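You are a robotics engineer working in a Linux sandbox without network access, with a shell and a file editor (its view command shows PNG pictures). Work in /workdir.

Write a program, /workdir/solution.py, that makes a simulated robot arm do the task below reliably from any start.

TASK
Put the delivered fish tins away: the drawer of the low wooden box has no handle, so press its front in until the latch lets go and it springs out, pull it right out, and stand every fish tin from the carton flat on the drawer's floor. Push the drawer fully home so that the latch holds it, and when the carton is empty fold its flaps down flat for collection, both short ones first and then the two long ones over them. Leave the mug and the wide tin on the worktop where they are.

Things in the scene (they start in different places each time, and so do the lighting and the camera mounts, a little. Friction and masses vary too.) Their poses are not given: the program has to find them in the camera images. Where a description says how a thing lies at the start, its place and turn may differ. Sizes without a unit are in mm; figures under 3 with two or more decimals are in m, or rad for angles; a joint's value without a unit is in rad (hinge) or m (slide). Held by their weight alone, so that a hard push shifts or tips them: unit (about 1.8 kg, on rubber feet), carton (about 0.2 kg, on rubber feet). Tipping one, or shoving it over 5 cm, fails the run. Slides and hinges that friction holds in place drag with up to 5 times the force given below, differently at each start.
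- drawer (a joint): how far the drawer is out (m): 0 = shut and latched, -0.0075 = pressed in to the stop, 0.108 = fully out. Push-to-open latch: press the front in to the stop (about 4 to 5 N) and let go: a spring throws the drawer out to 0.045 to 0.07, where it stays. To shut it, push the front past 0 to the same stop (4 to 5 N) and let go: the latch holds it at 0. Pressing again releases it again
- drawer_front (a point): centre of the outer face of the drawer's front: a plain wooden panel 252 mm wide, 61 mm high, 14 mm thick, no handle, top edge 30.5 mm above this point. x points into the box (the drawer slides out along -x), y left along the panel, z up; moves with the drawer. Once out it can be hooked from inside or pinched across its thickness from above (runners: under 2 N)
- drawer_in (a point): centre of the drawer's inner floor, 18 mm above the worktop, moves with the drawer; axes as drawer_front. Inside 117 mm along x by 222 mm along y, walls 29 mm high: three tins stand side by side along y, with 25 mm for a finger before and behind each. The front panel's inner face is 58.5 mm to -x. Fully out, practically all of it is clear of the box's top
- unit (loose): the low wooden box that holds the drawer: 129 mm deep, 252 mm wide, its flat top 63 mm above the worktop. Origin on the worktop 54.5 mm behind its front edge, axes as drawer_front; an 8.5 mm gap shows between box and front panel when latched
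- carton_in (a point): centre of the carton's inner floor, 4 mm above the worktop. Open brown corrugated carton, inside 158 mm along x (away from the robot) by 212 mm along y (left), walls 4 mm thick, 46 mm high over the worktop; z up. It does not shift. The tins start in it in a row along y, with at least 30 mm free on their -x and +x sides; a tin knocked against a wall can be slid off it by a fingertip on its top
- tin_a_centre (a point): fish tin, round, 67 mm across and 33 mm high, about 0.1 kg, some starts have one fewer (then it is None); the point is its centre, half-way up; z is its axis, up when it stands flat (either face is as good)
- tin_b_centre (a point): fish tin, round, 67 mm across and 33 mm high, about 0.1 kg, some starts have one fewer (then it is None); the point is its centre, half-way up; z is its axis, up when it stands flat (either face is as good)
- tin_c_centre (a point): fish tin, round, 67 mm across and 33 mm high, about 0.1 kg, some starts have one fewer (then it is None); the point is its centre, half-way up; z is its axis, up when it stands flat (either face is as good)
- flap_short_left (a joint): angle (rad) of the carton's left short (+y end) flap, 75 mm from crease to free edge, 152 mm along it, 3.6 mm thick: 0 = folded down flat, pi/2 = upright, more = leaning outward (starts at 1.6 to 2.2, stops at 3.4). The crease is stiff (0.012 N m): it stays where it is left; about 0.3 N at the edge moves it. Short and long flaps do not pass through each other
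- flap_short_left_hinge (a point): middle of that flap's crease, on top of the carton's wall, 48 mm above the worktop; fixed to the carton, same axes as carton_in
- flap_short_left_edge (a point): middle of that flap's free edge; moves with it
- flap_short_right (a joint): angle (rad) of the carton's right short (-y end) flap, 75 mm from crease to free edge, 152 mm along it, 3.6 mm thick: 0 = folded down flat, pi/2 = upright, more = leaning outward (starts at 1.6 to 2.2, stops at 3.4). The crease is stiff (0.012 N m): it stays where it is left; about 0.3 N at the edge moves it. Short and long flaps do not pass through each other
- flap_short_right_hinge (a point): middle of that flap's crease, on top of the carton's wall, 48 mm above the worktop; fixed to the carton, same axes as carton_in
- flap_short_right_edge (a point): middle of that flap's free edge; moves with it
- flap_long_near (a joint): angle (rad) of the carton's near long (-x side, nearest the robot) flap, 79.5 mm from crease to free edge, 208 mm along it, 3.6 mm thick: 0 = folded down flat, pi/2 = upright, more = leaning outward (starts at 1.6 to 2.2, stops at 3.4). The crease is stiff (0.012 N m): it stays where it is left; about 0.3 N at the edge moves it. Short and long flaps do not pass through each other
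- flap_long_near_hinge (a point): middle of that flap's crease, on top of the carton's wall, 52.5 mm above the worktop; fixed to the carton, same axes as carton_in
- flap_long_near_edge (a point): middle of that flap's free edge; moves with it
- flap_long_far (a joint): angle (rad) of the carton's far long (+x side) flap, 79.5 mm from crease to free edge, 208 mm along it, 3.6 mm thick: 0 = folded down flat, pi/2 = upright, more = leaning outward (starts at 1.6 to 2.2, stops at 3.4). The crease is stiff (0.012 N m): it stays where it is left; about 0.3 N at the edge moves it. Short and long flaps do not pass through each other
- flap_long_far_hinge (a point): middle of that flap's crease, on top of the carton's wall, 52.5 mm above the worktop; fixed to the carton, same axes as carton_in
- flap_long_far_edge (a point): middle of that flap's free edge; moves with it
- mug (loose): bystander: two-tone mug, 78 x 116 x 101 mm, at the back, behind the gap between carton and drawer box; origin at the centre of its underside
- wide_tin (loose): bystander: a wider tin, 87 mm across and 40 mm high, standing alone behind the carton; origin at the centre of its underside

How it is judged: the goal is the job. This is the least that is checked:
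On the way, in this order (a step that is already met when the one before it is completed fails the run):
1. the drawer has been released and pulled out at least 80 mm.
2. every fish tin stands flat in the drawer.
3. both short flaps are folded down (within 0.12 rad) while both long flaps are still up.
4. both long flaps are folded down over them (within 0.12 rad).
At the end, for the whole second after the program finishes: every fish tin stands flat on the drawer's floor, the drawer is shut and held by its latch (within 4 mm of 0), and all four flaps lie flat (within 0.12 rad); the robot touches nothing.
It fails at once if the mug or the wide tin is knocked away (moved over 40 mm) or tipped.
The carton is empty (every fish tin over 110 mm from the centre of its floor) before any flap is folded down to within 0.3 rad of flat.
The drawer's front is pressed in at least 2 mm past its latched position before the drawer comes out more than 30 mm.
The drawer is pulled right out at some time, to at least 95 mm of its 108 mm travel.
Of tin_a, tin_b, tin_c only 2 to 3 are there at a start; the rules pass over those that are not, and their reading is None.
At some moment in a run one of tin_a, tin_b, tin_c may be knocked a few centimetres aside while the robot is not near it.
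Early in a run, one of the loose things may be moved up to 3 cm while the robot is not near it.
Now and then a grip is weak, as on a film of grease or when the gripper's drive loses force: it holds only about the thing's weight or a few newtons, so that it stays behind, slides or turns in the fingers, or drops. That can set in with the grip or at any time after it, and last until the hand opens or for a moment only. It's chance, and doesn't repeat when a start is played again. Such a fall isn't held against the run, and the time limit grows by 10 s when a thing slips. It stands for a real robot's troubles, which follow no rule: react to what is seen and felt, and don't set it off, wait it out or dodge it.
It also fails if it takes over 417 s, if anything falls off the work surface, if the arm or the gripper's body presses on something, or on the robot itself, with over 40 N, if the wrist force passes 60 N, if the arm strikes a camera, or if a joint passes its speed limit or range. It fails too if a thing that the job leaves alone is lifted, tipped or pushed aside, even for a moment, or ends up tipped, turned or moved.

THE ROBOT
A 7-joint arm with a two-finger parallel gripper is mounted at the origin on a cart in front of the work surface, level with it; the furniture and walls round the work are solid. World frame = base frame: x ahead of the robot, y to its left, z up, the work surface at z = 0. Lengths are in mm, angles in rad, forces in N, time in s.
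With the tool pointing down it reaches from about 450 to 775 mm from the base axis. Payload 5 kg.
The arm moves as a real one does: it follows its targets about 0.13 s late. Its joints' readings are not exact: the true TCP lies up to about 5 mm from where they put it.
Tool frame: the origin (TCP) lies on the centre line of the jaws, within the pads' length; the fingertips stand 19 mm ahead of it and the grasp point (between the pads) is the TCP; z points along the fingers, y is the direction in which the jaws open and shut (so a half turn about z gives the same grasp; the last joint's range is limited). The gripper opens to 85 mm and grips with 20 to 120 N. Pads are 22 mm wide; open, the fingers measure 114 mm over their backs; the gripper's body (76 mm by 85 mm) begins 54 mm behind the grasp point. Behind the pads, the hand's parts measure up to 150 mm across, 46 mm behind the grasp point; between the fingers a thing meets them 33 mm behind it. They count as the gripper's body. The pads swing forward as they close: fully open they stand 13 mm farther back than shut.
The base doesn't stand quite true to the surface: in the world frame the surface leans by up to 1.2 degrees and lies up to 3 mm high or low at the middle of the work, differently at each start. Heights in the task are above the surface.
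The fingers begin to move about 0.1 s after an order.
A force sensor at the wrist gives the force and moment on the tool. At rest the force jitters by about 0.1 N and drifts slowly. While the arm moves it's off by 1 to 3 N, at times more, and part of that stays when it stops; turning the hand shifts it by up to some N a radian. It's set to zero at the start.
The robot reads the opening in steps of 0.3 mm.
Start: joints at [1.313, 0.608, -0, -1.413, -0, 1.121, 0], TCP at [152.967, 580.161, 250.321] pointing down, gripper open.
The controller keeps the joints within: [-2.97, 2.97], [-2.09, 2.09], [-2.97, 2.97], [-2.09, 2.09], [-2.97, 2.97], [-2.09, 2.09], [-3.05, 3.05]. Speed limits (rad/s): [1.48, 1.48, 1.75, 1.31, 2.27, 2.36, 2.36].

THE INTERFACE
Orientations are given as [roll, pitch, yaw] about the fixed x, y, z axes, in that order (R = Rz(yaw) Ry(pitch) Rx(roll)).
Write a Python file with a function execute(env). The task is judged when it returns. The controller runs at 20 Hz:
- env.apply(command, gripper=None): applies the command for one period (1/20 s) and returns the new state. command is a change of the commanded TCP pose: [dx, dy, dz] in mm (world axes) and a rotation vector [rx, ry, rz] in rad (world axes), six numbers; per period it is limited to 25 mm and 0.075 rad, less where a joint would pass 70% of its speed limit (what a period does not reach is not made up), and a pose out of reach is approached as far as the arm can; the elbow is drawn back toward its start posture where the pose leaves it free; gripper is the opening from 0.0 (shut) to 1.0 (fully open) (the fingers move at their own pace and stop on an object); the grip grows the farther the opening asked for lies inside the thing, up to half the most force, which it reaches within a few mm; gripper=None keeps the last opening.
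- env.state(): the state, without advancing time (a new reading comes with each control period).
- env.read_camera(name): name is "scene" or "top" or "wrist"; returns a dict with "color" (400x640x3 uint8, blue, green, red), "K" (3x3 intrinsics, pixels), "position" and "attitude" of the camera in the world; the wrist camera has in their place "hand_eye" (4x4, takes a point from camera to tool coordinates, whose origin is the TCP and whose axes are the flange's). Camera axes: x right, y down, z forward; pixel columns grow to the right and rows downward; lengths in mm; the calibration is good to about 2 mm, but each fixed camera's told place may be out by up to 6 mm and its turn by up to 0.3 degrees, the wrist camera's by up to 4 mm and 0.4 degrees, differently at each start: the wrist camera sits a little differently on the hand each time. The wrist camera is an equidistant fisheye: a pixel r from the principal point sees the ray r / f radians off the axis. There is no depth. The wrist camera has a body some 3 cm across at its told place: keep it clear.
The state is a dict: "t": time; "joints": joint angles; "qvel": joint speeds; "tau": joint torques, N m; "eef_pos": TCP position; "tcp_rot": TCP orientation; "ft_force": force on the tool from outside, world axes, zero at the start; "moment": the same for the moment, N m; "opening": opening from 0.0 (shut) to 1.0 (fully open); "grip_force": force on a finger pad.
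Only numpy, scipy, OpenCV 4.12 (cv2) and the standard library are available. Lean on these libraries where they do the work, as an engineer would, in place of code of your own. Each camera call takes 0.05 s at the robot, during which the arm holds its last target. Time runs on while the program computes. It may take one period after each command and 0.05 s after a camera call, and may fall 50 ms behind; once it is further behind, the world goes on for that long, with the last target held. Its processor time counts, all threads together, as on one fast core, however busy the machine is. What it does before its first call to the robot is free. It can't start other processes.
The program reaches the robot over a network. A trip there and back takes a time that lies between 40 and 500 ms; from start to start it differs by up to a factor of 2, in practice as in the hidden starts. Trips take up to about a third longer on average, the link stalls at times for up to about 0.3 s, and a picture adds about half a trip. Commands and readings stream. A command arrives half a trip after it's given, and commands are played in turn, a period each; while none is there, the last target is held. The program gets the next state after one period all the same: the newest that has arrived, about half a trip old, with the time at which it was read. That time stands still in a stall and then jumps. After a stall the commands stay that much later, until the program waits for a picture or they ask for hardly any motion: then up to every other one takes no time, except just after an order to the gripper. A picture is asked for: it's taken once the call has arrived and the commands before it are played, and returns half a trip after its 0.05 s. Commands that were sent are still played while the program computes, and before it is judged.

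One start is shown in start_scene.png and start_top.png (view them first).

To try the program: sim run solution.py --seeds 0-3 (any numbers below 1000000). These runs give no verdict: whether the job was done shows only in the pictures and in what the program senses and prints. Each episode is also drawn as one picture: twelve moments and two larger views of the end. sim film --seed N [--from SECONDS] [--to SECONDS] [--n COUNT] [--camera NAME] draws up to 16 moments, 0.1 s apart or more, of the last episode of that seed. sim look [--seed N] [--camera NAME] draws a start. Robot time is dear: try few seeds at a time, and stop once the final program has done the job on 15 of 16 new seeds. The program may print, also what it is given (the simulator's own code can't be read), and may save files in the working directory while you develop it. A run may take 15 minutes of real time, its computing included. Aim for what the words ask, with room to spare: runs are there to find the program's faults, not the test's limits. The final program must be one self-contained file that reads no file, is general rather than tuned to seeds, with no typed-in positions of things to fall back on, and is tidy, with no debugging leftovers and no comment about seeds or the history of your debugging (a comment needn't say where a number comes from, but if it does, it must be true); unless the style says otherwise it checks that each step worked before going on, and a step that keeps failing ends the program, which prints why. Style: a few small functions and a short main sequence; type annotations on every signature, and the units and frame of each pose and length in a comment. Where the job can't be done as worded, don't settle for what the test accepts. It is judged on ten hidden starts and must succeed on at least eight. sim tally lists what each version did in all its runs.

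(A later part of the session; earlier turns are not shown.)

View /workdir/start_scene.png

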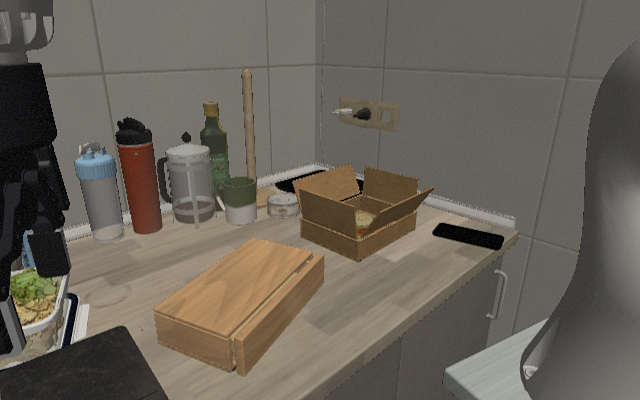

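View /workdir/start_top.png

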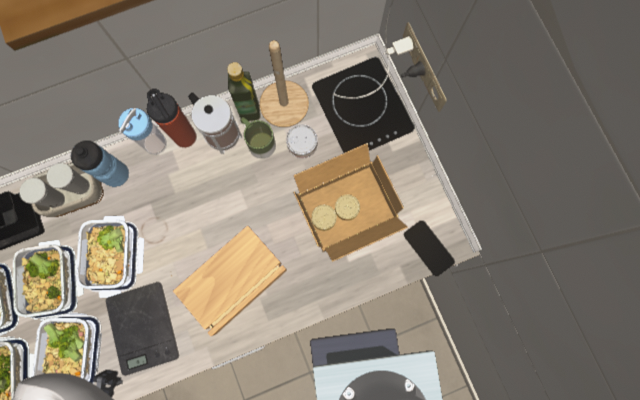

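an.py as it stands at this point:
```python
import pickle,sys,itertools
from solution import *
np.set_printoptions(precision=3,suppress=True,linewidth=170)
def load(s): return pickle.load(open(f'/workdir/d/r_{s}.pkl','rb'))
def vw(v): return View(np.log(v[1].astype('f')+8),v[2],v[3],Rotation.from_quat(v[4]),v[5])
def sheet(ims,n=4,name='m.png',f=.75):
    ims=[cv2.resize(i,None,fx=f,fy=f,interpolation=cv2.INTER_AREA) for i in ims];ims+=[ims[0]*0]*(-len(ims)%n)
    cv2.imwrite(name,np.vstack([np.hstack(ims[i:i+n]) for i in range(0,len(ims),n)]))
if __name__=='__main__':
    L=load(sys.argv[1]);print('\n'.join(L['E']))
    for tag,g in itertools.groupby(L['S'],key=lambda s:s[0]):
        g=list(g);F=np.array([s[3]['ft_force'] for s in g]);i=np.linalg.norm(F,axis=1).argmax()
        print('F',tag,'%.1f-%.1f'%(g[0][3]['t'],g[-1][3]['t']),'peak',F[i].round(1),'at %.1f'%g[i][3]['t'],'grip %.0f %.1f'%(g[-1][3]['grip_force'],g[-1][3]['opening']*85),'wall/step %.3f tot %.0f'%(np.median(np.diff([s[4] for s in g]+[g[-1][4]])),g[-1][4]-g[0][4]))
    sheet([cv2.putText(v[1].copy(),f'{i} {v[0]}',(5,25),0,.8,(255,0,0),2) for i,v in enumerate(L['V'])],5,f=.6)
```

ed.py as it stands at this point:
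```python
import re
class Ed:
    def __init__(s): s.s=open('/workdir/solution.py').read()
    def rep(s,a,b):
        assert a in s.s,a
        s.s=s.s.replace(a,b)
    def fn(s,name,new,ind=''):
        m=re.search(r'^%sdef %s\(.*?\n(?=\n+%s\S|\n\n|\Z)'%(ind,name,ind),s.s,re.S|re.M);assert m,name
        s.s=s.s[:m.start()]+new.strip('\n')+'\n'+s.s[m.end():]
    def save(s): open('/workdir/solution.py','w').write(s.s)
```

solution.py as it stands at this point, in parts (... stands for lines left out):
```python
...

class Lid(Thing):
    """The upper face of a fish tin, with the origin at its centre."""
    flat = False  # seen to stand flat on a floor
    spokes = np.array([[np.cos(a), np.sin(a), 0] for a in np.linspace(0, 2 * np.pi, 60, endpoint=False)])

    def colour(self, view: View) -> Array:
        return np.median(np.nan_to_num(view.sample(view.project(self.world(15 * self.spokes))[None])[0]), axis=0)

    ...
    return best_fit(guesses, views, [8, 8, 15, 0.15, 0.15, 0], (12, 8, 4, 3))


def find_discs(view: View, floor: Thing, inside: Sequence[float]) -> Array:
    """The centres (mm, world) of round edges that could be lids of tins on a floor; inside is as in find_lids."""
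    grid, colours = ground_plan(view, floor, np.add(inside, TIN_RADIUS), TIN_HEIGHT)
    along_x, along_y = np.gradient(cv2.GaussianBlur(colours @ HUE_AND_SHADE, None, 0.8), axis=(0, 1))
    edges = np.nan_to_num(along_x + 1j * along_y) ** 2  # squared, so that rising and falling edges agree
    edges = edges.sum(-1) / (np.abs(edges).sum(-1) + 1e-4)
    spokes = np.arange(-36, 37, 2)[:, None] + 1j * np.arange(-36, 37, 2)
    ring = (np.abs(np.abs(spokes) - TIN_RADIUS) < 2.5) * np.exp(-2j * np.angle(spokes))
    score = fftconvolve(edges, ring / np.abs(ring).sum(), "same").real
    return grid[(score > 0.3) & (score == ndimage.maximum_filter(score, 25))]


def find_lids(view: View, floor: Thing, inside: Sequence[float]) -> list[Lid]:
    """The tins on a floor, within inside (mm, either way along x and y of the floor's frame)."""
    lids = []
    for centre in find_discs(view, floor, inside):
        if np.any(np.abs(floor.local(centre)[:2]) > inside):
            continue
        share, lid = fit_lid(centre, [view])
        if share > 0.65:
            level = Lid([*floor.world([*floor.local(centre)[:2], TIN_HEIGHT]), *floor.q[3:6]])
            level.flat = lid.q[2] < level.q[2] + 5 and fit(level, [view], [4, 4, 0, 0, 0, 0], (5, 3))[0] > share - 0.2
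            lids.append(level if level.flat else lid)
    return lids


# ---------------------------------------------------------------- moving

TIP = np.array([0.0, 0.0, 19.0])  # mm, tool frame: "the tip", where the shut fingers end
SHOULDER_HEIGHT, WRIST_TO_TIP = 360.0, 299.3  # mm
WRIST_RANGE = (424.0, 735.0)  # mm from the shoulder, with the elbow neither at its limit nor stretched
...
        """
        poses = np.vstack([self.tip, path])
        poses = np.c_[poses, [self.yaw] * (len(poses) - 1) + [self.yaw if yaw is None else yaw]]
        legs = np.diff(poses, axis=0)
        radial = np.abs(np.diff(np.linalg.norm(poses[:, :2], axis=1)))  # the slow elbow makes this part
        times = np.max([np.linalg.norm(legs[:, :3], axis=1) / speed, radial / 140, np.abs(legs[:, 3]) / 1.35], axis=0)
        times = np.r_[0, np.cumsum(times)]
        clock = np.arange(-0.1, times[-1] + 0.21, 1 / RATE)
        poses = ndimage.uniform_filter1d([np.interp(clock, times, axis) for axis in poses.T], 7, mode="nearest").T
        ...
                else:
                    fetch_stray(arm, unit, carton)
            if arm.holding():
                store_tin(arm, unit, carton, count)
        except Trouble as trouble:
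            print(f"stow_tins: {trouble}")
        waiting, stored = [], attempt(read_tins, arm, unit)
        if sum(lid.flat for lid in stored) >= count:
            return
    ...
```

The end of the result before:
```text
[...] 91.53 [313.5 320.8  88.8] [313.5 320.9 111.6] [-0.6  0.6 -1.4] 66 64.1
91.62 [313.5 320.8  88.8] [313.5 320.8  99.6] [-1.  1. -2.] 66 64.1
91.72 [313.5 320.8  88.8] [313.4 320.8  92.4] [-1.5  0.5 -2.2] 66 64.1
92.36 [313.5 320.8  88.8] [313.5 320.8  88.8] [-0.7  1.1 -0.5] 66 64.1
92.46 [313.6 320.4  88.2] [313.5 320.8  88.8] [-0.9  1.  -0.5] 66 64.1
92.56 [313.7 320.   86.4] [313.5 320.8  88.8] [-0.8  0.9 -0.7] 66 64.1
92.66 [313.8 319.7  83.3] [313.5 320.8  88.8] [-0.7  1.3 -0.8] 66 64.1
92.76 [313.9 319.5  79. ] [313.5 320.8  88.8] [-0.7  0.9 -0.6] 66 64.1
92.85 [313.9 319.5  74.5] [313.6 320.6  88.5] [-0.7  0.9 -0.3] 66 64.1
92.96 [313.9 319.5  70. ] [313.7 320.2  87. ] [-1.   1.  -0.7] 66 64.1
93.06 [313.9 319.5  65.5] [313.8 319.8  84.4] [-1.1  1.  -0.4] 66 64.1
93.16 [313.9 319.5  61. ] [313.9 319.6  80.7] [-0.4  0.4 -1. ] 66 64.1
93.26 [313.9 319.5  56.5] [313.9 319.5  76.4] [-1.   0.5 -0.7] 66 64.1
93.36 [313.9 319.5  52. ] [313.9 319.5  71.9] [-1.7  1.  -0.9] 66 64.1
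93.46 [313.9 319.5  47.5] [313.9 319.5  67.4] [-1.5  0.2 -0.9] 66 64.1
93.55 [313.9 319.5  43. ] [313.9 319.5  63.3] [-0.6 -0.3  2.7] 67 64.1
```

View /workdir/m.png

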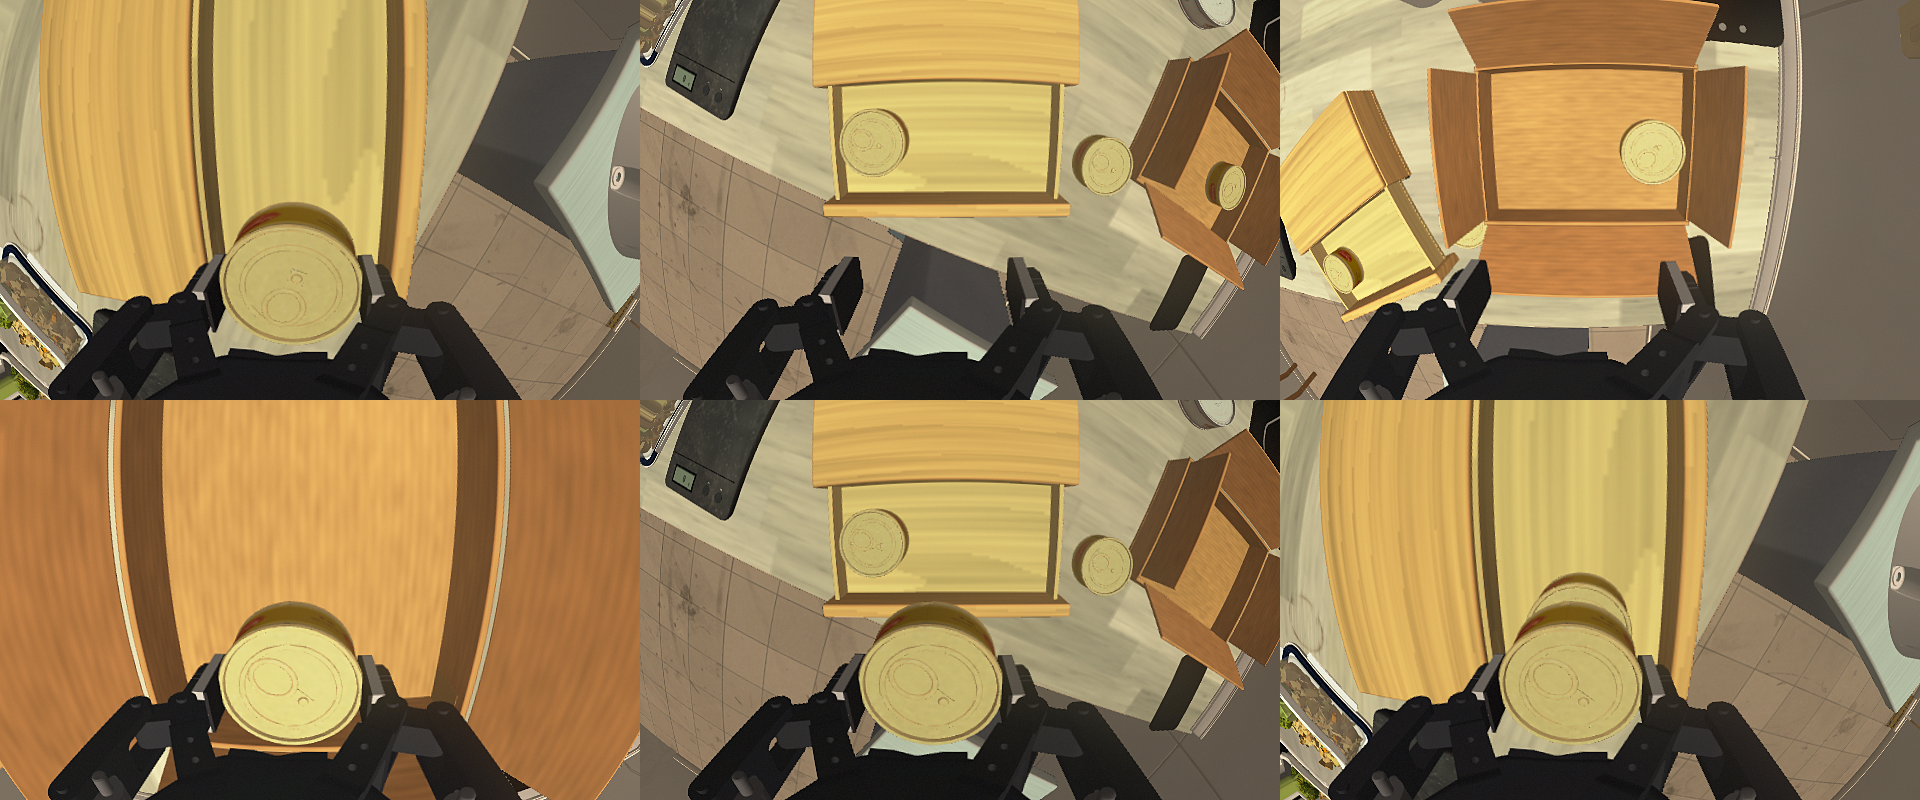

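```bash
cd /workdir; export OMP_NUM_THREADS=1; cat > t10.py <<'E'
from an import *
import solution as S
from multiprocessing import Pool
def discs(view,floor,inside,W,eps):
    grid, colours = ground_plan(view, floor, np.add(inside, TIN_RADIUS), TIN_HEIGHT)
    ax, ay = np.gradient(cv2.GaussianBlur(colours @ W, None, 0.8), axis=(0, 1))
    e = np.nan_to_num(ax + 1j * ay) ** 2; e = e.sum(-1) / (np.abs(e).sum(-1) + eps)
    sp = np.arange(-36, 37, 2)[:, None] + 1j * np.arange(-36, 37, 2)
    ring = (np.abs(np.abs(sp) - TIN_RADIUS) < 2.5) * np.exp(-2j * np.angle(sp))
    sc = fftconvolve(e, ring / np.abs(ring).sum(), "same").real;k=(sc > 0.25) & (sc == ndimage.maximum_filter(sc, 25))
    return [(c,s) for c,s in zip(grid[k],sc[k]) if np.all(np.abs(floor.local(c)[:2])<inside)]
VAR=[(.15,.3,19,1e-4),(.4,.15,19,1e-4),(.6,.2,19,1e-4),(1,.25,19,1e-4),(.6,.12,15,3e-5)]
def job(s):
    L=load(s);out=[]
    for i,v in enumerate(L['V']):
        F=[f for f in L['F'] if f[1]==i and f[0]!='Lid']
        if F and v[0]=='stow_tins':
            f=F[-1];b=globals()[f[0]](f[3]);fl=b.floor();V=vw(v)
            for k,(w,t,cl,eps) in enumerate(VAR):
                W=np.array([[0,2.5,-2.5],[-.6,.6,0],[0,w,0]]).T
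                S.Lid.likeness=lambda self,view,p: ndimage.grey_closing(-.3*np.tanh(np.linalg.norm((view.sample(p)-self.colour(view))@W,axis=-1)/t),(1,cl))
                for c,sc in discs(V,fl,b.inside,W,eps):
                    l=Lid([*c,0,0,0]);a=fit(l,[V],[8,8,15,.15,.15,0],(12,8,4,3))[0];m=Lid([*c,*fl.q[3:6]]);a2=fit(m,[V],[4,4,0,0,0,0],(5,3))[0]
                    out.append((k,s,i,sc,a,a2,*fl.local(m.q[:3])[:2],l.q[2]-c[2]))
    return out
R=sum(Pool(4).map(job,['1a','3a','6b','7a','8a','10a','12b']),[])
for k in range(len(VAR)):
    r=[x for x in R if x[0]==k];T=[x for x in r if x[3]+x[5]>1.08];Fa=[x for x in r if x not in T];A=np.array([x[3:] for x in T]);B=np.array([x[3:] for x in Fa])
    print(VAR[k],len(T),'true min',A.min(0)[[0,1,2,5]],'maxz',A[:,5].max().round(1),'false max',B.max(0)[:3])
    print('   ',[np.array(x[3:]).round(2).tolist() for x in r if x[1]=='1a' and x[2] in (15,18) and x[7]>65])
E
python3 t10.py
```

```text
(0.15, 0.3, 19, 0.0001) 119 true min [  0.716   0.447   0.404 -17.599] maxz -1.2 false max [0.644 0.756 0.4  ]
    [[0.72, 0.45, 0.4, -1.05, 72.12, -4.96], [0.72, 0.6, 0.52, -0.54, 72.21, -4.94]]
(0.4, 0.15, 19, 0.0001) 121 true min [  0.722   0.75    0.36  -33.964] maxz 35.9 false max [0.464 0.511 0.467]
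    [[0.76, 0.75, 0.51, -0.93, 71.89, -8.6], [0.76, 0.84, 0.73, -0.61, 72.14, -6.59]]
(0.6, 0.2, 19, 0.0001) 121 true min [  0.767   0.667   0.396 -31.023] maxz 35.2 false max [0.475 0.486 0.429]
    [[0.78, 0.67, 0.47, -1.19, 71.93, -8.2], [0.77, 0.8, 0.75, -0.63, 71.96, -9.04]]
(1, 0.25, 19, 0.0001) 121 true min [  0.785   0.5     0.372 -19.816] maxz 34.2 false max [0.489 0.465 0.422]
    [[0.8, 0.5, 0.55, -0.85, 71.85, -6.32], [0.79, 0.79, 0.72, -0.71, 71.92, -7.08]]
(0.6, 0.12, 15, 3e-05) 121 true min [  0.8     0.755   0.318 -33.624] maxz 34.1 false max [0.513 0.564 0.523]
    [[0.81, 0.81, 0.6, -0.96, 71.91, -10.94], [0.8, 0.91, 0.73, -0.62, 71.79, -5.66]]
```

```bash
cd /workdir; export OMP_NUM_THREADS=1; python3 - <<'E'
from ed import Ed
e=Ed()
e.rep('''inside: Sequence[float]) -> Array:
    """The centres (mm, world) of round edges that could be lids of tins on a floor; inside is as in find_lids."""''','''inside: Sequence[float]) -> list[tuple[Array, float]]:
    """Edges that could be lids of tins on a floor: centre (mm, world), roundness (0 to 1). inside: see find_lids."""''')
e.rep("colours @ HUE_AND_SHADE, None","colours @ HUE_AND_SHADE * [1, 1, 4], None")
e.rep("    return grid[(score > 0.3) & (score == ndimage.maximum_filter(score, 25))]\n","    peaks = (score > 0.35) & (score == ndimage.maximum_filter(score, 25))\n    return list(zip(grid[peaks], score[peaks]))\n")
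e.fn('find_lids','''
def find_lids(view: View, floor: Thing, inside: Sequence[float]) -> list[Lid]:
    """The tins on a floor, within inside (mm, either way along x and y of the floor's frame)."""
    lids = []
    for centre, roundness in find_discs(view, floor, inside):
        if np.any(np.abs(floor.local(centre)[:2]) > inside):
            continue
        share, free = fit_lid(centre, [view])
        level = Lid([*centre, *floor.q[3:6]], flat=True)
        level_share, _ = fit(level, [view], [3, 3, 0, 0, 0, 0], (5, 3))
        raised = share > 0.6 and free.q[2] > level.q[2] + 5
        if (roundness > 0.6 or level_share > 0.7) and not raised:
            lids.append(level)
        elif roundness > 0.6 or share > 0.7:
            lids.append(free)
    return lids
''')
e.rep('''    flat = False  # seen to stand flat on a floor
''','')
e.rep('''    def colour(self''','''    def __init__(self, q: Sequence[float], flat: bool = False) -> None:
        super().__init__(q)
        self.flat = flat  # known to stand flat on a floor

    def colour(self''')
e.rep('''        times = np.max([np.linalg.norm(legs[:, :3], axis=1) / speed, radial / 140, np.abs(legs[:, 3]) / 1.35], axis=0)
''','''        twist = np.abs(np.diff(poses[:, 3] - np.arctan2(poses[:, 1], poses[:, 0])))  # and the last joint this one
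        times = np.max([lengths / speed, radial / 140, twist / 1.45], axis=0)
''')
e.rep("legs = np.diff(poses, axis=0)","lengths = np.linalg.norm(np.diff(poses[:, :3], axis=0), axis=1)")
e.fn('store_tin','''
def read_stored(arm: Arm, unit: Unit, known: list[Lid]) -> list[Lid]:
    """The tins in the drawer; if the picture shows fewer than are known to stand there, those are kept."""
    seen, known = read_tins(arm, unit), [lid for lid in known if lid.flat]
    missed = [lid for lid in known if all(np.linalg.norm(lid.q[:3] - other.q[:3]) > 45 for other in seen)]
    return seen + missed[:max(len(known) - len(seen), 0)]


def store_tin(arm: Arm, unit: Unit, carton: Carton, stored: list[Lid], count: int) -> list[Lid]:
    """Stand the held tin in the drawer, or back in the carton if there is no room; returns the drawer's tins."""
    stored, floor = read_stored(arm, unit, stored), unit.floor()
    if not arm.holding():
        raise Trouble("the tin fell on the way")
    if (spot := free_spot(stored, unit, count)) is None:
        set_down(arm, carton.floor().q[:3], carton.floor())
        raise Trouble("the tins in the drawer leave no room")
    set_down(arm, spot, floor)
    return stored + [Lid([*(spot + TIN_HEIGHT * UP), *floor.q[3:6]], flat=True)]
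''')
e.rep("                store_tin(arm, unit, carton, count)","                stored = store_tin(arm, unit, carton, stored, count)")
e.rep("attempt(read_tins, arm, unit)","attempt(read_stored, arm, unit, stored)")
e.save()
E
python3 - <<'E'
from an import *
for s in ['1a','3a','6b','7a','8a','10a','12b']:
    L=load(s);o=[]
    for i,v in enumerate(L['V']):
        F=[f for f in L['F'] if f[1]==i and f[0]!='Lid']
        if F and v[0]=='stow_tins':
            f=F[-1];b=globals()[f[0]](f[3]);o.append(f[0][0]+''.join('o' if l.flat else '/' for l in find_lids(vw(v),b.floor(),b.inside)))
    print(s,*o)
E
cat solution.py; awk 'length>120' solution.py
```

```text
1a Cooo U U Coo U Uo Co Uo
3a Cooo Uo Uo Coo Uoo Uoo Co Uoo Uoo Co Uoo Co Uoo Co Uoo Co Uo/ Uo/
6b Cooo U U Uo Coo Uo Uoo Co Uoo Uooo
7a Cooo U Uo Coo Uo Uoo Co Uoo Uooo
8a Cooo Cooo U U Coo U U Co U U C U U U U U U U Uo C Uo
10a Cooo U Uo Coo Uo Uoo Co Co Co Co Uoo Uo Uoo Co Uoo Uooo C Uooo C Uooo
12b Coo Coo U U Co Co U Uo C Uo C Uo C Uo C Uo C Uo
"""Put the fish tins from the carton into the push-to-open drawer, shut it and fold the carton.

Lengths are in mm, angles in rad, forces in N and times in s. Points are in the world (base) frame
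unless a comment names another: "unit frame" and "carton frame" have the task's axes and their
origin on the worktop, at the unit's origin and under the carton's centre.
"""
from __future__ import annotations

from contextlib import suppress
from typing import Any, Callable, NamedTuple, Sequence

import cv2
import numpy as np
from scipy import ndimage
from scipy.optimize import least_squares
from scipy.signal import fftconvolve
from scipy.spatial.distance import cdist
from scipy.spatial.transform import Rotation

Array = np.ndarray
UP = np.array([0.0, 0.0, 1.0])

TIN_RADIUS, TIN_HEIGHT = 33.5, 33.0  # mm
UNIT_TOP, DRAWER_FLOOR = 63.0, 18.0  # mm, z in the unit frame
UNIT_FRONT, UNIT_BACK = -54.5, 74.5  # mm, x in the unit frame
PANEL_OUTSIDE, PANEL_INSIDE, DRAWER_MIDDLE = -77.0, -63.0, -4.5  # mm, x in the unit frame when latched
DRAWER_STOP, DRAWER_TRAVEL = -7.5, 108.0  # mm out
CARTON_FLOOR = 4.0  # mm, z in the carton frame
DRAWER_WALL, CARTON_WALL = 29.0, 44.0  # mm above their floors
HALF_CARD = 1.8  # mm, half a flap's thickness

# Weights on log(blue, green, red), where the light's tint is only an offset.
BROWN = np.array([-1.0, 0.0, 1.0])
HUE_AND_SHADE = np.array([[0, 2.5, -2.5], [-0.6, 0.6, 0], [0, 0.15, 0]]).T


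class Trouble(Exception):
    """A step did not work."""


class Flap(NamedTuple):
    name: str
    inward: Array  # unit vector from the crease to the carton's middle, carton frame
    hinge: Array  # mm, middle of the crease, carton frame
    length: float  # mm, crease to free edge
    width: float  # mm, along the crease
    clear: float  # rad, from this angle on it is out of the way of the hand


FLAPS = (Flap("left", np.array([0, -1, 0]), np.array([0, 108, 48.0]), 75.0, 152.0, 1.70),
         Flap("right", np.array([0, 1, 0]), np.array([0, -108, 48.0]), 75.0, 152.0, 1.70),
         Flap("far", np.array([-1, 0, 0]), np.array([81, 0, 52.5]), 79.5, 208.0, 1.90),
         Flap("near", np.array([1, 0, 0]), np.array([-81, 0, 52.5]), 79.5, 208.0, 1.90))


# ---------------------------------------------------------------- shapes

# Points along the twelve edges of the unit cube, and the direction of the edge at each.
CUBE_POINTS = np.array([np.roll([t, a, b], axis) for axis in range(3) for a in (0, 1) for b in (0, 1)
                        for t in np.linspace(0.04, 0.96, 14)])
CUBE_TANGENTS = (CUBE_POINTS % 1 > 0).astype(float)


def block(x: Sequence[float], y: Sequence[float], z: Sequence[float]) -> Array:
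    """A cuboid from its ranges (mm): rows are one corner and the three edge vectors."""
    low, high = np.transpose([x, y, z])
    return np.vstack([low, np.diag(high - low)])


def rectangle(half: Sequence[float], z: float) -> Array:
    """Points round a level rectangle with half sizes half (mm, x and y) at height z (mm)."""
    corners = np.array([[1, 1, 1], [1, -1, 1], [-1, -1, 1], [-1, 1, 1]]) * [*half, z]
    return np.vstack(np.linspace(corners, np.roll(corners, 1, axis=0), 70))


class Thing:
    """A shape with parameters q: origin (mm, world), roll, pitch, yaw (rad, world), then its joints."""

    def __init__(self, q: Sequence[float]) -> None:
        self.q = np.array(q, float)

    @property
    def rot(self) -> Rotation:
        return Rotation.from_euler("xyz", self.q[3:6])

    def world(self, local: Any) -> Array:
        return self.q[:3] + self.rot.apply(local)

    def local(self, world: Array) -> Array:
        return self.rot.inv().apply(world - self.q[:3])

    def likeness(self, view: View, pixels: Array) -> Array:
        """Along rows of pixels, a measure of colour that is higher on it than around it."""
        return view.sample(pixels) @ BROWN

    def blocks(self) -> Array:
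        """The cuboids it is made of (mm, own frame)."""
        raise NotImplementedError

    def points(self) -> Array:
        """Points on all its edges (mm, world)."""
        return self.world(np.vstack([b[0] + CUBE_POINTS @ b[1:] for b in self.blocks()]))

    def obstacles(self) -> Array:
        """Points (mm, world) that the hand must keep clear of."""
        return self.points()

    def outward(self, eye: Array) -> Array:
        """Per point, the direction (world) out of the outline seen from eye (mm, world); zero off the outline."""
        blocks, eye = self.blocks(), self.local(eye)
        rays = self.local(self.points()) - eye
        across = np.cross(rays, np.vstack(CUBE_TANGENTS @ blocks[:, 1:]))
        across /= np.linalg.norm(across, axis=1, keepdims=True)
        to_cube = np.linalg.inv(blocks[:, 1:])
        start = (eye - blocks[:, :1]) @ to_cube
        hits = []
        for shift in (-0.2, 0.2):
            slope = (rays + shift * across) @ to_cube + 1e-12
            enter, leave = np.sort([-start / slope, (1 - start) / slope], axis=0)
            hits.append((enter.max(-1) < leave.min(-1)).any(0).astype(int))
        return self.rot.apply(across * (hits[0] - hits[1])[:, None])


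class Unit(Thing):
    """The wooden box; q[6] is how far the drawer is out (mm)."""
    inside = (58.5, 111.0)  # mm, half the drawer's floor along x and y
    joint_spread = [20.0]  # mm

    def blocks(self) -> Array:
        out = self.q[6]
        return np.array([block((UNIT_FRONT, UNIT_BACK), (-126, 126), (2, UNIT_TOP)),
                         block((PANEL_OUTSIDE - out, PANEL_INSIDE - out), (-126, 126), (2, UNIT_TOP)),
                         block((PANEL_INSIDE - out, 59 - out), (-116, 116), (13, DRAWER_FLOOR + DRAWER_WALL))])

    def obstacles(self) -> Array:
        walls = self.floor().world(rectangle(self.inside, DRAWER_WALL))
        panel = rectangle((7, 126), UNIT_TOP) + [(PANEL_INSIDE + PANEL_OUTSIDE) / 2 - self.q[6], 0, 0]
        top = [[x, y, UNIT_TOP] for x in np.linspace(UNIT_FRONT, UNIT_BACK, 14) for y in np.linspace(-126, 126, 26)]
        return np.vstack([self.points(), walls, self.world(panel), self.world(top)])

    def floor(self) -> Thing:
        """The frame at the centre of the drawer's floor."""
        return Thing([*self.world([DRAWER_MIDDLE - self.q[6], 0, DRAWER_FLOOR]), *self.q[3:6]])


class Carton(Thing):
    """The carton; q[6:] are the angles of FLAPS (rad)."""
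    inside = (79.0, 106.0)  # mm, half the floor along x and y
    joint_spread = [0.1] * 4  # rad

    def blocks(self) -> Array:
        blocks = [block((-83, 83), (-110, 110), (1, CARTON_FLOOR + CARTON_WALL))]
        for flap, angle in zip(FLAPS, self.q[6:]):
            along, crease = flap.inward * np.cos(angle) + UP * np.sin(angle), np.cross(flap.inward, UP)
            edges = np.array([flap.length * along, flap.width * crease, 2 * HALF_CARD * np.cross(along, crease)])
            blocks.append(np.vstack([flap.hinge - edges[1:].sum(0) / 2, edges]))
        return np.array(blocks)

    def obstacles(self) -> Array:
        return np.vstack([self.points(), self.floor().world(rectangle(self.inside, CARTON_WALL))])

    def floor(self) -> Thing:
        """The frame at the centre of the carton's floor."""
        return Thing([*self.world([0, 0, CARTON_FLOOR]), *self.q[3:6]])


class Lid(Thing):
    """The upper face of a fish tin, with the origin at its centre."""
    spokes = np.array([[np.cos(a), np.sin(a), 0] for a in np.linspace(0, 2 * np.pi, 60, endpoint=False)])

    def __init__(self, q: Sequence[float], flat: bool = False) -> None:
        super().__init__(q)
        self.flat = flat  # known to stand flat on a floor

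    def colour(self, view: View) -> Array:
        return np.median(np.nan_to_num(view.sample(view.project(self.world(15 * self.spokes))[None])[0]), axis=0)

    def likeness(self, view: View, pixels: Array) -> Array:
        difference = np.linalg.norm((view.sample(pixels) - self.colour(view)) @ HUE_AND_SHADE, axis=-1)
        return ndimage.grey_closing(-0.3 * np.tanh(difference / 0.3), (1, 19))  # bridges the groove inside the rim

    def points(self) -> Array:
        return self.world(TIN_RADIUS * self.spokes)

    def outward(self, eye: Array) -> Array:
        return self.rot.apply(self.spokes)


# ---------------------------------------------------------------- seeing

class View(NamedTuple):
    image: Array  # log of blue, green, red
    K: Array  # intrinsics, pixels
    eye: Array  # mm, world
    rot: Rotation  # camera to world
    fisheye: bool

    def shifted(self, fix: Array) -> View:
        """The view with its camera moved by fix: mm and a rotation vector in rad, camera frame."""
        return self._replace(eye=self.eye + self.rot.apply(fix[:3]), rot=self.rot * Rotation.from_rotvec(fix[3:]))

    def project(self, points: Array) -> Array:
        """The pixels (column, row) of points (mm, world)."""
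        p = (points - self.eye) @ self.rot.as_matrix()
        off_axis = np.linalg.norm(p[..., :2], axis=-1, keepdims=True) + 1e-9
        scale = np.arctan2(off_axis, p[..., 2:]) / off_axis if self.fisheye else 1 / p[..., 2:]
        return p[..., :2] * scale * self.K[0, 0] + self.K[:2, 2]

    def sample(self, pixels: Array) -> Array:
        """The colours at a grid of pixels; NaN outside the picture."""
        return cv2.remap(self.image, pixels.astype(np.float32), None, cv2.INTER_LINEAR, borderValue=[np.nan] * 3)


def make_view(shot: dict[str, Array], state: dict[str, Any]) -> View:
    """A camera's answer as a View; state places the wrist camera."""
    image = np.log(shot["color"].astype(np.float32) + 8)
    if "hand_eye" not in shot:
        return View(image, shot["K"], shot["position"], Rotation.from_euler("xyz", shot["attitude"]), False)
    tool, mount = Rotation.from_euler("xyz", state["tcp_rot"]), shot["hand_eye"]
    return View(image, shot["K"], state["eef_pos"] + tool.apply(mount[:3, 3]),
                tool * Rotation.from_matrix(mount[:3, :3]), True)


def match_outline(thing: Thing, view: View, reach: int) -> tuple[Array, Array, Array, Array]:
    """Seek, within reach pixels across the thing's outline, where its colour ends.

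    Returns the points' indices, their normals in the picture, the edge pixels and the edges' distances (pixels).
    """
    points, outward = thing.points(), thing.outward(view.eye)
    pixels = view.project(points)
    index = np.flatnonzero(outward.any(1) & np.isfinite(view.sample(pixels[None])[0, :, 0]))
    if not len(index):
        raise Trouble(f"the {type(thing).__name__.lower()} is out of view")
    index = index[np.unique(pixels[index] // 5, axis=0, return_index=True)[1]]  # so that short edges count less
    pixels = pixels[index]
    normals = view.project((points + outward)[index]) - pixels
    normals /= np.linalg.norm(normals, axis=1, keepdims=True)
    steps = np.arange(-reach - 3, reach + 3.1, 0.25)
    profiles = thing.likeness(view, pixels[:, None] + steps[:, None] * normals[:, None])
    fall = np.nan_to_num(-4 * ndimage.gaussian_filter1d(profiles, 4, order=1, truncate=3))
    best = np.argmax(fall * np.exp(-(steps / reach) ** 2), axis=1)
    found = fall[np.arange(len(best)), best] > 0.025
    return index, normals * found[:, None], pixels + steps[best, None] * normals, np.where(found, steps[best], np.inf)


def fit(thing: Thing, views: Sequence[View], spread: Sequence[float], reaches: Sequence[int] = (50, 30, 15, 8, 4, 3),
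        camera_spread: Sequence[float] = (0,) * 6) -> tuple[float, Array]:
    """Move thing.q until its outline lies on the one in the views.

    The spreads say how far each parameter of the thing and of View.shifted may be out (0 = known).
    Returns the share of the outline that was found and the camera's fix.
    """
    prior, scale = np.r_[thing.q, np.zeros(6)], np.r_[spread, camera_spread]
    basis = np.diag(scale)[scale > 0]
    x, fix = np.zeros(len(basis)), np.zeros(6)

    def misfit(x: Array, matches: list[tuple[Array, ...]], noise: float) -> Array:
        q = prior + x @ basis
        points = type(thing)(q[:-6]).points()
        gaps = np.concatenate([((view.shifted(q[-6:]).project(points[index]) - edges) * normals).sum(1)
                               for view, (index, normals, edges, _) in zip(views, matches)]) / noise
        return np.r_[np.sign(gaps) * np.sqrt(np.log1p(gaps ** 2)), x]  # Cauchy loss, but not on the prior

    for reach in reaches:
        matches = [match_outline(thing, view.shifted(fix), reach) for view in views]
        x = least_squares(misfit, x, args=(matches, reach / 5), method="lm", ftol=1e-3).x
        thing.q, fix = np.split(prior + x @ basis, [-6])
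    distances = np.concatenate([match_outline(thing, view.shifted(fix), 4)[3] for view in views])
    return float(np.mean(np.abs(distances) < 1.6)), fix


AHEAD, AHEAD_HALF = Thing([450, 0, 0, 0, 0, 0]), (450, 800)  # mm, world: all that the arm can reach ahead of it


def ground_plan(view: View, frame: Thing, half: Sequence[float], height: float) -> tuple[Array, Array]:
    """A 2 mm grid (mm, world) out to half (mm, x and y) at height (mm) in a frame, and the colours seen at it."""
    axes = np.meshgrid(np.arange(-half[0], half[0], 2.0), np.arange(-half[1], half[1], 2.0), height, indexing="ij")
    grid = frame.q[:3] + np.concatenate(axes, axis=-1) @ frame.rot.as_matrix().T
    return grid, view.sample(view.project(grid))


def find_boxes(top: View) -> tuple[Unit, Carton]:
    """Find the unit and the carton from above, as the brown patches of their sizes; both face the robot."""
    grid, colours = ground_plan(top, AHEAD, AHEAD_HALF, UNIT_TOP)
    brown = colours @ BROWN
    radius = np.linalg.norm(grid[..., :2], axis=-1)
    mask = ndimage.binary_fill_holes(brown > np.nanmedian(brown[(radius > 450) & (radius < 775)]) + 0.28)
    disc = cv2.getStructuringElement(cv2.MORPH_ELLIPSE, (31, 31))
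    labels, count = ndimage.label(cv2.morphologyEx(mask.astype(np.uint8), cv2.MORPH_OPEN, disc))
    if count < 2:
        raise Trouble("the top camera does not show both the unit and the carton")
    patches = [cv2.minAreaRect(grid[labels == i + 1][:, :2].astype(np.float32)) for i in range(count)]

    def pose(size: Sequence[float]) -> list[float]:
        (x, y), _, degrees = min(patches, key=lambda patch: np.abs(np.sort(patch[1]) - size).sum())
        turns = np.round((np.radians(degrees) - np.arctan2(y, x)) / (np.pi / 2))
        return [x, y, 0, 0, 0, np.radians(degrees) - turns * np.pi / 2]

    unit, carton = Unit(pose((155, 252)) + [0]), Carton(pose((245, 260)) + [1.9] * 4)
    for thing, joints in ((unit, [0]), (carton, [0.3] * 4)):
        fit(thing, [top], [20, 20, 0, 0, 0, 0.1] + [0] * len(joints), (20, 12))
< truncated lines 309-638 >
... + FINGER, 3], [0, 0, 14, 62, 45], [0, 0, 38, 40, 68],
                       [80, -10, 26, 26, 108]])


def read_tins(arm: Arm, box: Unit | Carton) -> list[Lid]:
    """Look into the drawer or the carton, past the held tin if there is one."""
    view = arm.look(box.floor(), back=45)
    locate(box, view)
    return find_lids(view, box.floor(), box.inside)


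def free_spot(stored: list[Lid], unit: Unit, count: int) -> Array | None:
    """The point (mm, world) on the drawer's middle line farthest from the stored tins, if a tin fits there."""
    end = unit.inside[1] - TIN_RADIUS - (4.0 if count == 3 else 8.0)
    spots = unit.floor().world(np.outer(np.linspace(end, -end, 301), [0, 1, 0]))
    room = np.min([np.linalg.norm((spots - lid.q[:3])[:, :2], axis=1) for lid in stored], axis=0, initial=np.inf)
    return spots[room.argmax()] if room.max() > 2 * TIN_RADIUS + 2.5 else None


def slide_tin(arm: Arm, lid: Lid, yaw: float, stroke: Array) -> None:
    """Draw a tin by stroke (mm, world), the fingertips at yaw (rad, world) on the rear of its lid lest it tip."""
    direction = stroke / np.linalg.norm(stroke)
    rear = lid.q[:3] - (13 if lid.flat else 0) * direction
    arm.grip(0)
    arm.travel(rear, yaw)
    arm.move(rear + (2.5 if lid.flat else 12) * UP, speed=150, limit=10)
    if not arm.feel(-18 * UP, 3.0, speed=1.0):
        raise Trouble("the tin's lid is not where it was seen")
    # Friction bends the arm off the lid when it drags toward the base, and onto it when it drags away.
    pressed = arm.tip - np.interp(direction @ rear / np.linalg.norm(rear), (-1, 0, 1), (0.45, 0.12, 0.03)) * UP
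    with suppress(Trouble):  # if the tin sticks, the next look shows how far it came
        arm.move([pressed, pressed + stroke], speed=[2, 9], limit=18)


def held_lid(arm: Arm) -> Lid:
    """See how the tin sits between the fingers: it may have slid down, or lean about the jaws' axis."""
    view = arm.view()
    if not arm.holding():
        raise Trouble("the tin is not in the hand")
    for pitches, spread in (([0], 0), ([0.4, -0.4], 0.2)):
        guesses = [Lid([*(arm.tip - arm.rot.apply((GRASP_DEPTH - slid) * UP)), 0, pitch, arm.yaw])
                   for slid in (2, 14) for pitch in pitches]
        share, lid = best_fit(guesses, [view], [4, 4, 6, 0, spread, 0], (20, 10, 5, 3))
        if share > 0.55:
            return lid
    raise Trouble("cannot see how the tin sits in the hand")


def grasp_point(lid: Lid) -> Array:
    """Where the tip goes (mm, world); higher for a tin whose height is only known from pictures."""
    return lid.world([0, 0, -TIN_HEIGHT / 2]) + (TIN_HEIGHT / 2 - GRASP_DEPTH + (0 if lid.flat else 4)) * UP


def close_on(arm: Arm, lid: Lid, yaw: float, back: float = 0.0) -> None:
    """Grasp a tin with the hand at yaw (rad, world), set back (mm, along the tool's x) from its axis."""
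    grasp = grasp_point(lid) - back * np.array([np.cos(yaw), np.sin(yaw), 0])
    width = 2 * np.sqrt(TIN_RADIUS ** 2 - max(abs(back) - HALF_PAD, 0) ** 2)
    arm.grip(PICK_OPENING)
    arm.travel(grasp, yaw)
    arm.move([grasp + 40 * UP, grasp], speed=[180, 40], limit=10)
    arm.settle()
    for squeeze in (0, 0, 1, 2, 3, 4, 5, 6, 9):
        arm.grip(width - squeeze, lift=0.2)  # the pads swing forward and would press the tin on the floor


def pick_tin(arm: Arm, lid: Lid, yaw: float) -> None:
    """Grasp a tin with the hand at yaw (rad, world), and see that it comes along."""
    close_on(arm, lid, yaw)
    arm.move(arm.tip + 10 * UP, speed=40, limit=35)
    lifted = held_lid(arm).q[2] - lid.q[2]
    if lid.flat and lifted < 5:
        arm.move(arm.tip - max(lifted - 2, 0) * UP, speed=20)
        arm.grip(PICK_OPENING)
        arm.wait(0.4)
        raise Trouble("the tin slides in the fingers")


def set_down(arm: Arm, spot: Array, floor: Thing) -> None:
    """Stand the held tin on spot (mm, world) of a floor, allowing for how it sits in the hand."""
    arm.travel(spot, jaws_across(spot, floor))
    arm.move(spot + 65 * UP, speed=180)
    lid = held_lid(arm)
    lowest = lid.world(TIN_RADIUS * lid.spokes - TIN_HEIGHT * UP)[:, 2].min()
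    goal = arm.tip + spot - np.r_[lid.world([0, 0, -TIN_HEIGHT / 2])[:2], lowest]
    arm.move([[*goal[:2], arm.tip[2]], goal + 3.2 * UP], speed=45, limit=6)
    if not arm.feel(-8 * UP, 1.5):
        raise Trouble("the tin did not meet the floor")
    arm.grip(2 * TIN_RADIUS + 7)
    arm.wait(0.3)
    arm.move(arm.tip + 40 * UP, speed=100)


def jaws_across(point: Array, floor: Thing) -> float:
    """The hand's yaw (rad, world) at point (mm, world): jaws along the floor's x, camera toward its middle."""
    return floor.q[5] - np.copysign(SIDEWAYS, floor.local(point)[1])


def measure_lean(arm: Arm, lid: Lid) -> Lid:
    """The lid as seen from two sides, unless it is known to stand flat."""
    if lid.flat:
        return lid
    frame = Thing([*lid.q[:3], 0, 0, arm.yaw])
    share, lid = fit_lid(lid.q[:3], [arm.look(frame, back=70, left=left) for left in (-30, 50)])
    if share < 0.55:
        raise Trouble("cannot make out how a tin lies")
    if lid.rot.apply(UP)[2] < 0.5:
        raise Trouble("a tin lies on its side")
    return lid


def roomy_yaw(lid: Lid, around: Sequence[Thing], back: float = 0.0, stroke: Array = 0 * UP) -> float | None:
    """The hand's yaw (rad, world) with most room between the things around a tin, if there is enough.

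    The hand is set back (mm, along the tool's x) from the tin's axis, and needs room after stroke (mm, world) too.
    """
    obstacles = np.vstack([thing.obstacles() - shift for thing in around for shift in (0, stroke)]) - grasp_point(lid)
    obstacles = obstacles[np.hypot(*obstacles[:, :2].T) > TIN_RADIUS - 5]  # not what the tin rests on
    turns = SIDEWAYS * np.linspace(-1.5, 1.5, 49)
    yaws, room = around[0].q[5] + turns, []
    for yaw in yaws:
        points = Rotation.from_euler("z", -yaw).apply(obstacles)[:, None] + [back, 0, 0]
        beside = np.max(np.abs(points[..., :2] - HAND_PARTS[:, :2]) - HAND_PARTS[:, 2:4], axis=-1)
        room.append(beside[points[..., 2] > HAND_PARTS[:, 4]].min(initial=25))
    return yaws[np.argmax(room - 0.2 * np.abs(turns))] if max(room) > 3 else None


def shift_tin(arm: Arm, lid: Lid, around: Sequence[Thing], stroke: Array) -> None:
    """Move a tin by stroke (mm, world), pinched off its axis if the things around demand it, or else by its lid."""
    for back in (0, 12, -12, 18, -18, 24, -24):
        if (yaw := roomy_yaw(lid, around, back, stroke)) is not None:
            close_on(arm, lid, yaw, back)
            arm.move(arm.tip + stroke, speed=50)
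            arm.grip(PICK_OPENING)
            arm.wait(0.4)
            return arm.rise()
    slide_tin(arm, lid, around[0].q[5], stroke)


def fetch_tin(arm: Arm, box: Unit | Carton, lids: list[Lid]) -> None:
    """Pick one of the tins seen in a box, first moving it off the wall if the fingers have no room."""
    floor = box.floor()
    for _ in range(3):
        lid, *others = sorted(lids, key=lambda lid: (lid.flat, abs(floor.local(lid.q[:3])[0])))
        lid = measure_lean(arm, lid)
        x, y, _ = floor.local(grasp_point(lid))
        fits = abs(x) + PICK_OPENING / 2 + FINGER + 3 < box.inside[0]
        yaw = jaws_across(lid.q[:3], floor) if fits else roomy_yaw(lid, [box, *others])
        if yaw is not None:
            return pick_tin(arm, lid, yaw)
        shift_tin(arm, lid, [box, *others], floor.rot.apply([-0.8 * x, -0.15 * y, 0]))
        if not (lids := read_tins(arm, box)):
            break
    raise Trouble("the tin does not come off the wall")


def find_labels(view: View, floor: Thing, inside: Sequence[float]) -> list[Thing]:
    """Frames on the vivid labels seen over a floor, with x along the tin's axis; inside is as in find_lids."""
    grid, colours = ground_plan(view, floor, inside, 1.5 * TIN_RADIUS)
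    patches, count = ndimage.label(ndimage.binary_closing(colours @ BROWN > np.median(view.image @ BROWN) + 0.9))
    labels = []
    for i in range(count):
        points = grid[patches == i + 1]
        centre, size, degrees = cv2.minAreaRect(points[:, :2].astype(np.float32))
        if 16 < min(size) < 42 and 48 < max(size) < 80:
            labels.append(Thing([*centre, points[:, 2].mean(), 0, 0, np.radians(degrees + 90 * (size[0] > size[1]))]))
    return labels


def topple_tin(arm: Arm, label: Thing, unit: Unit, carton: Carton) -> bool:
    """If the label shows from straight above, its tin is on its side: push it over where there is more room."""
    floor = Thing([*(label.q[:3] - 1.5 * TIN_RADIUS * UP), 0, 0, arm.yaw])
    for label in find_labels(arm.look(floor, back=75), floor, (70, 70)):
        in_drawer = np.all(np.abs(unit.floor().local(label.q[:3])[:2]) < unit.inside)
        z = 6 + DRAWER_FLOOR * in_drawer
        paths = [label.world(np.linspace([-36 * side, 0, z], [8 * side, 0, z], 9)) for side in (1, -1)]
        obstacles = np.vstack([unit.obstacles(), carton.obstacles()])
        high = obstacles[obstacles[:, 2] > label.q[2] + z - 3]
        paths = [path for path in paths if cdist(path[:, :2], high[:, :2]).min() > HALF_PAD + 5]
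        if paths:
            path = max(paths, key=lambda path: cdist([2 * path[-1] - path[0]], obstacles).min())
            arm.grip(0)
            arm.travel(path[0], arm.yaw + (label.q[5] - arm.yaw + SIDEWAYS) % np.pi - SIDEWAYS)
            arm.move(path[[0, -1]], speed=[100, 40], limit=10)
            arm.rise()
            arm.grip(FULL_OPENING)
            return True
    return False


def find_stray(arm: Arm, unit: Unit, carton: Carton) -> Lid:
    """Find a dropped tin, on the worktop round the way from carton to drawer or on top of the unit."""
    x, y, z = (unit.floor().world(-DRAWER_FLOOR * UP) + carton.q[:3]) / 2
    worktop = Thing([x, y, z, *(unit.q[3:5] + carton.q[3:5]) / 2, np.arctan2(y, x)])
    unit_top = Thing([*unit.world([(UNIT_FRONT + UNIT_BACK) / 2, 0, UNIT_TOP]), *unit.q[3:6]])
    for floor, inside in ((worktop, (140, 300)), (unit_top, (65, 126))):
        view = arm.look(floor)
        if any(topple_tin(arm, label, unit, carton) for label in find_labels(view, floor, inside)):
            view = arm.look(floor)
        for lid in find_lids(view, floor, inside):
            dark = lid.colour(view)[1] < np.median(view.image[..., 1]) - 0.5  # the mug
            behind = floor is worktop and carton.local(lid.q[:3])[0] > 120  # the wide tin
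            if not dark and not behind and np.any(np.abs(unit.floor().local(lid.q[:3])[:2]) > unit.inside):
                return measure_lean(arm, lid)
    raise Trouble("a tin is missing")


def fetch_stray(arm: Arm, unit: Unit, carton: Carton) -> None:
    """Pick up a dropped tin, raising the nearest flap if that hangs over it."""
    lid = find_stray(arm, unit, carton)
    if roomy_yaw(lid, [unit, carton]) is None:
        swing_flap(arm, carton, cdist([flap.hinge for flap in FLAPS], [carton.local(lid.q[:3])]).argmin(), 1.3)
        arm.rise()
    if (yaw := roomy_yaw(lid, [unit, carton])) is None:
        raise Trouble("there is no room for the hand at the dropped tin")
    pick_tin(arm, lid, yaw)


def read_stored(arm: Arm, unit: Unit, known: list[Lid]) -> list[Lid]:
    """The tins in the drawer; if the picture shows fewer than are known to stand there, those are kept."""
    seen, known = read_tins(arm, unit), [lid for lid in known if lid.flat]
    missed = [lid for lid in known if all(np.linalg.norm(lid.q[:3] - other.q[:3]) > 45 for other in seen)]
    return seen + missed[:max(len(known) - len(seen), 0)]


def store_tin(arm: Arm, unit: Unit, carton: Carton, stored: list[Lid], count: int) -> list[Lid]:
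    """Stand the held tin in the drawer, or back in the carton if there is no room; returns the drawer's tins."""
    stored, floor = read_stored(arm, unit, stored), unit.floor()
    if not arm.holding():
        raise Trouble("the tin fell on the way")
    if (spot := free_spot(stored, unit, count)) is None:
        set_down(arm, carton.floor().q[:3], carton.floor())
        raise Trouble("the tins in the drawer leave no room")
    set_down(arm, spot, floor)
    return stored + [Lid([*(spot + TIN_HEIGHT * UP), *floor.q[3:6]], flat=True)]


def make_room(arm: Arm, unit: Unit, stored: list[Lid]) -> None:
    """Of the two outer tins in the drawer, move the one with more room to its end."""
    floor = unit.floor()
    end = unit.inside[1] - TIN_RADIUS - 3
    ys = np.array([floor.local(lid.q[:3])[1] for lid in stored])
    index, goal = (ys.argmax(), end) if ys.max() < -ys.min() else (ys.argmin(), -end)
    others = stored[:index] + stored[index + 1:]
    shift_tin(arm, stored[index], [unit, *others], floor.rot.apply([0, goal - ys[index], 0]))


def stow_tins(arm: Arm, unit: Unit, carton: Carton) -> None:
    """Move tins until the drawer shows all that the carton held standing flat."""
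    waiting, stored = attempt(read_carton, arm, carton), []
    count = len(waiting)
    if count not in (2, 3):
        raise Trouble(f"the carton shows {count} tins")
    for _ in range(count + 5):
        try:
            if not arm.holding():
                if unit.q[6] < DRAWER_TRAVEL - 4:
                    open_drawer(arm, unit)
                elif not all(lid.flat for lid in stored):
                    fetch_tin(arm, unit, stored)
                elif free_spot(stored, unit, count) is None:
                    make_room(arm, unit, stored)
                elif lids := waiting or read_carton(arm, carton):
                    fetch_tin(arm, carton, lids)
                else:
                    fetch_stray(arm, unit, carton)
            if arm.holding():
                stored = store_tin(arm, unit, carton, stored, count)
        except Trouble as trouble:
            print(f"stow_tins: {trouble}")
        waiting, stored = [], attempt(read_stored, arm, unit, stored)
        if sum(lid.flat for lid in stored) >= count:
            return
    raise Trouble("the tins could not all be stood in the drawer")


# ---------------------------------------------------------------- the job

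def attempt(step: Callable[..., Any], arm: Arm, *args: Any) -> Any:
    """Run a step, starting it afresh from above after trouble."""
    for _ in range(3):
        try:
            return step(arm, *args)
        except Trouble as trouble:
            print(f"{step.__name__}: {trouble}")
            arm.rise()
    raise Trouble(f"{step.__name__} keeps failing")


def execute(env: Any) -> None:
    arm = Arm(env)
    try:
        unit, carton = find_boxes(arm.view("top"))
        attempt(calibrate, arm, unit)
        attempt(open_drawer, arm, unit)
        stow_tins(arm, unit, carton)
        attempt(shut_drawer, arm, unit)
        attempt(check_empty, arm, carton)
        attempt(fold_flaps, arm, carton, SHORT_FLAPS)
        attempt(fold_flaps, arm, carton, LONG_FLAPS)
        print("Done: tins put away, drawer latched, carton folded.")
    except Trouble as trouble:
        print(f"Stopped: {trouble}")
```

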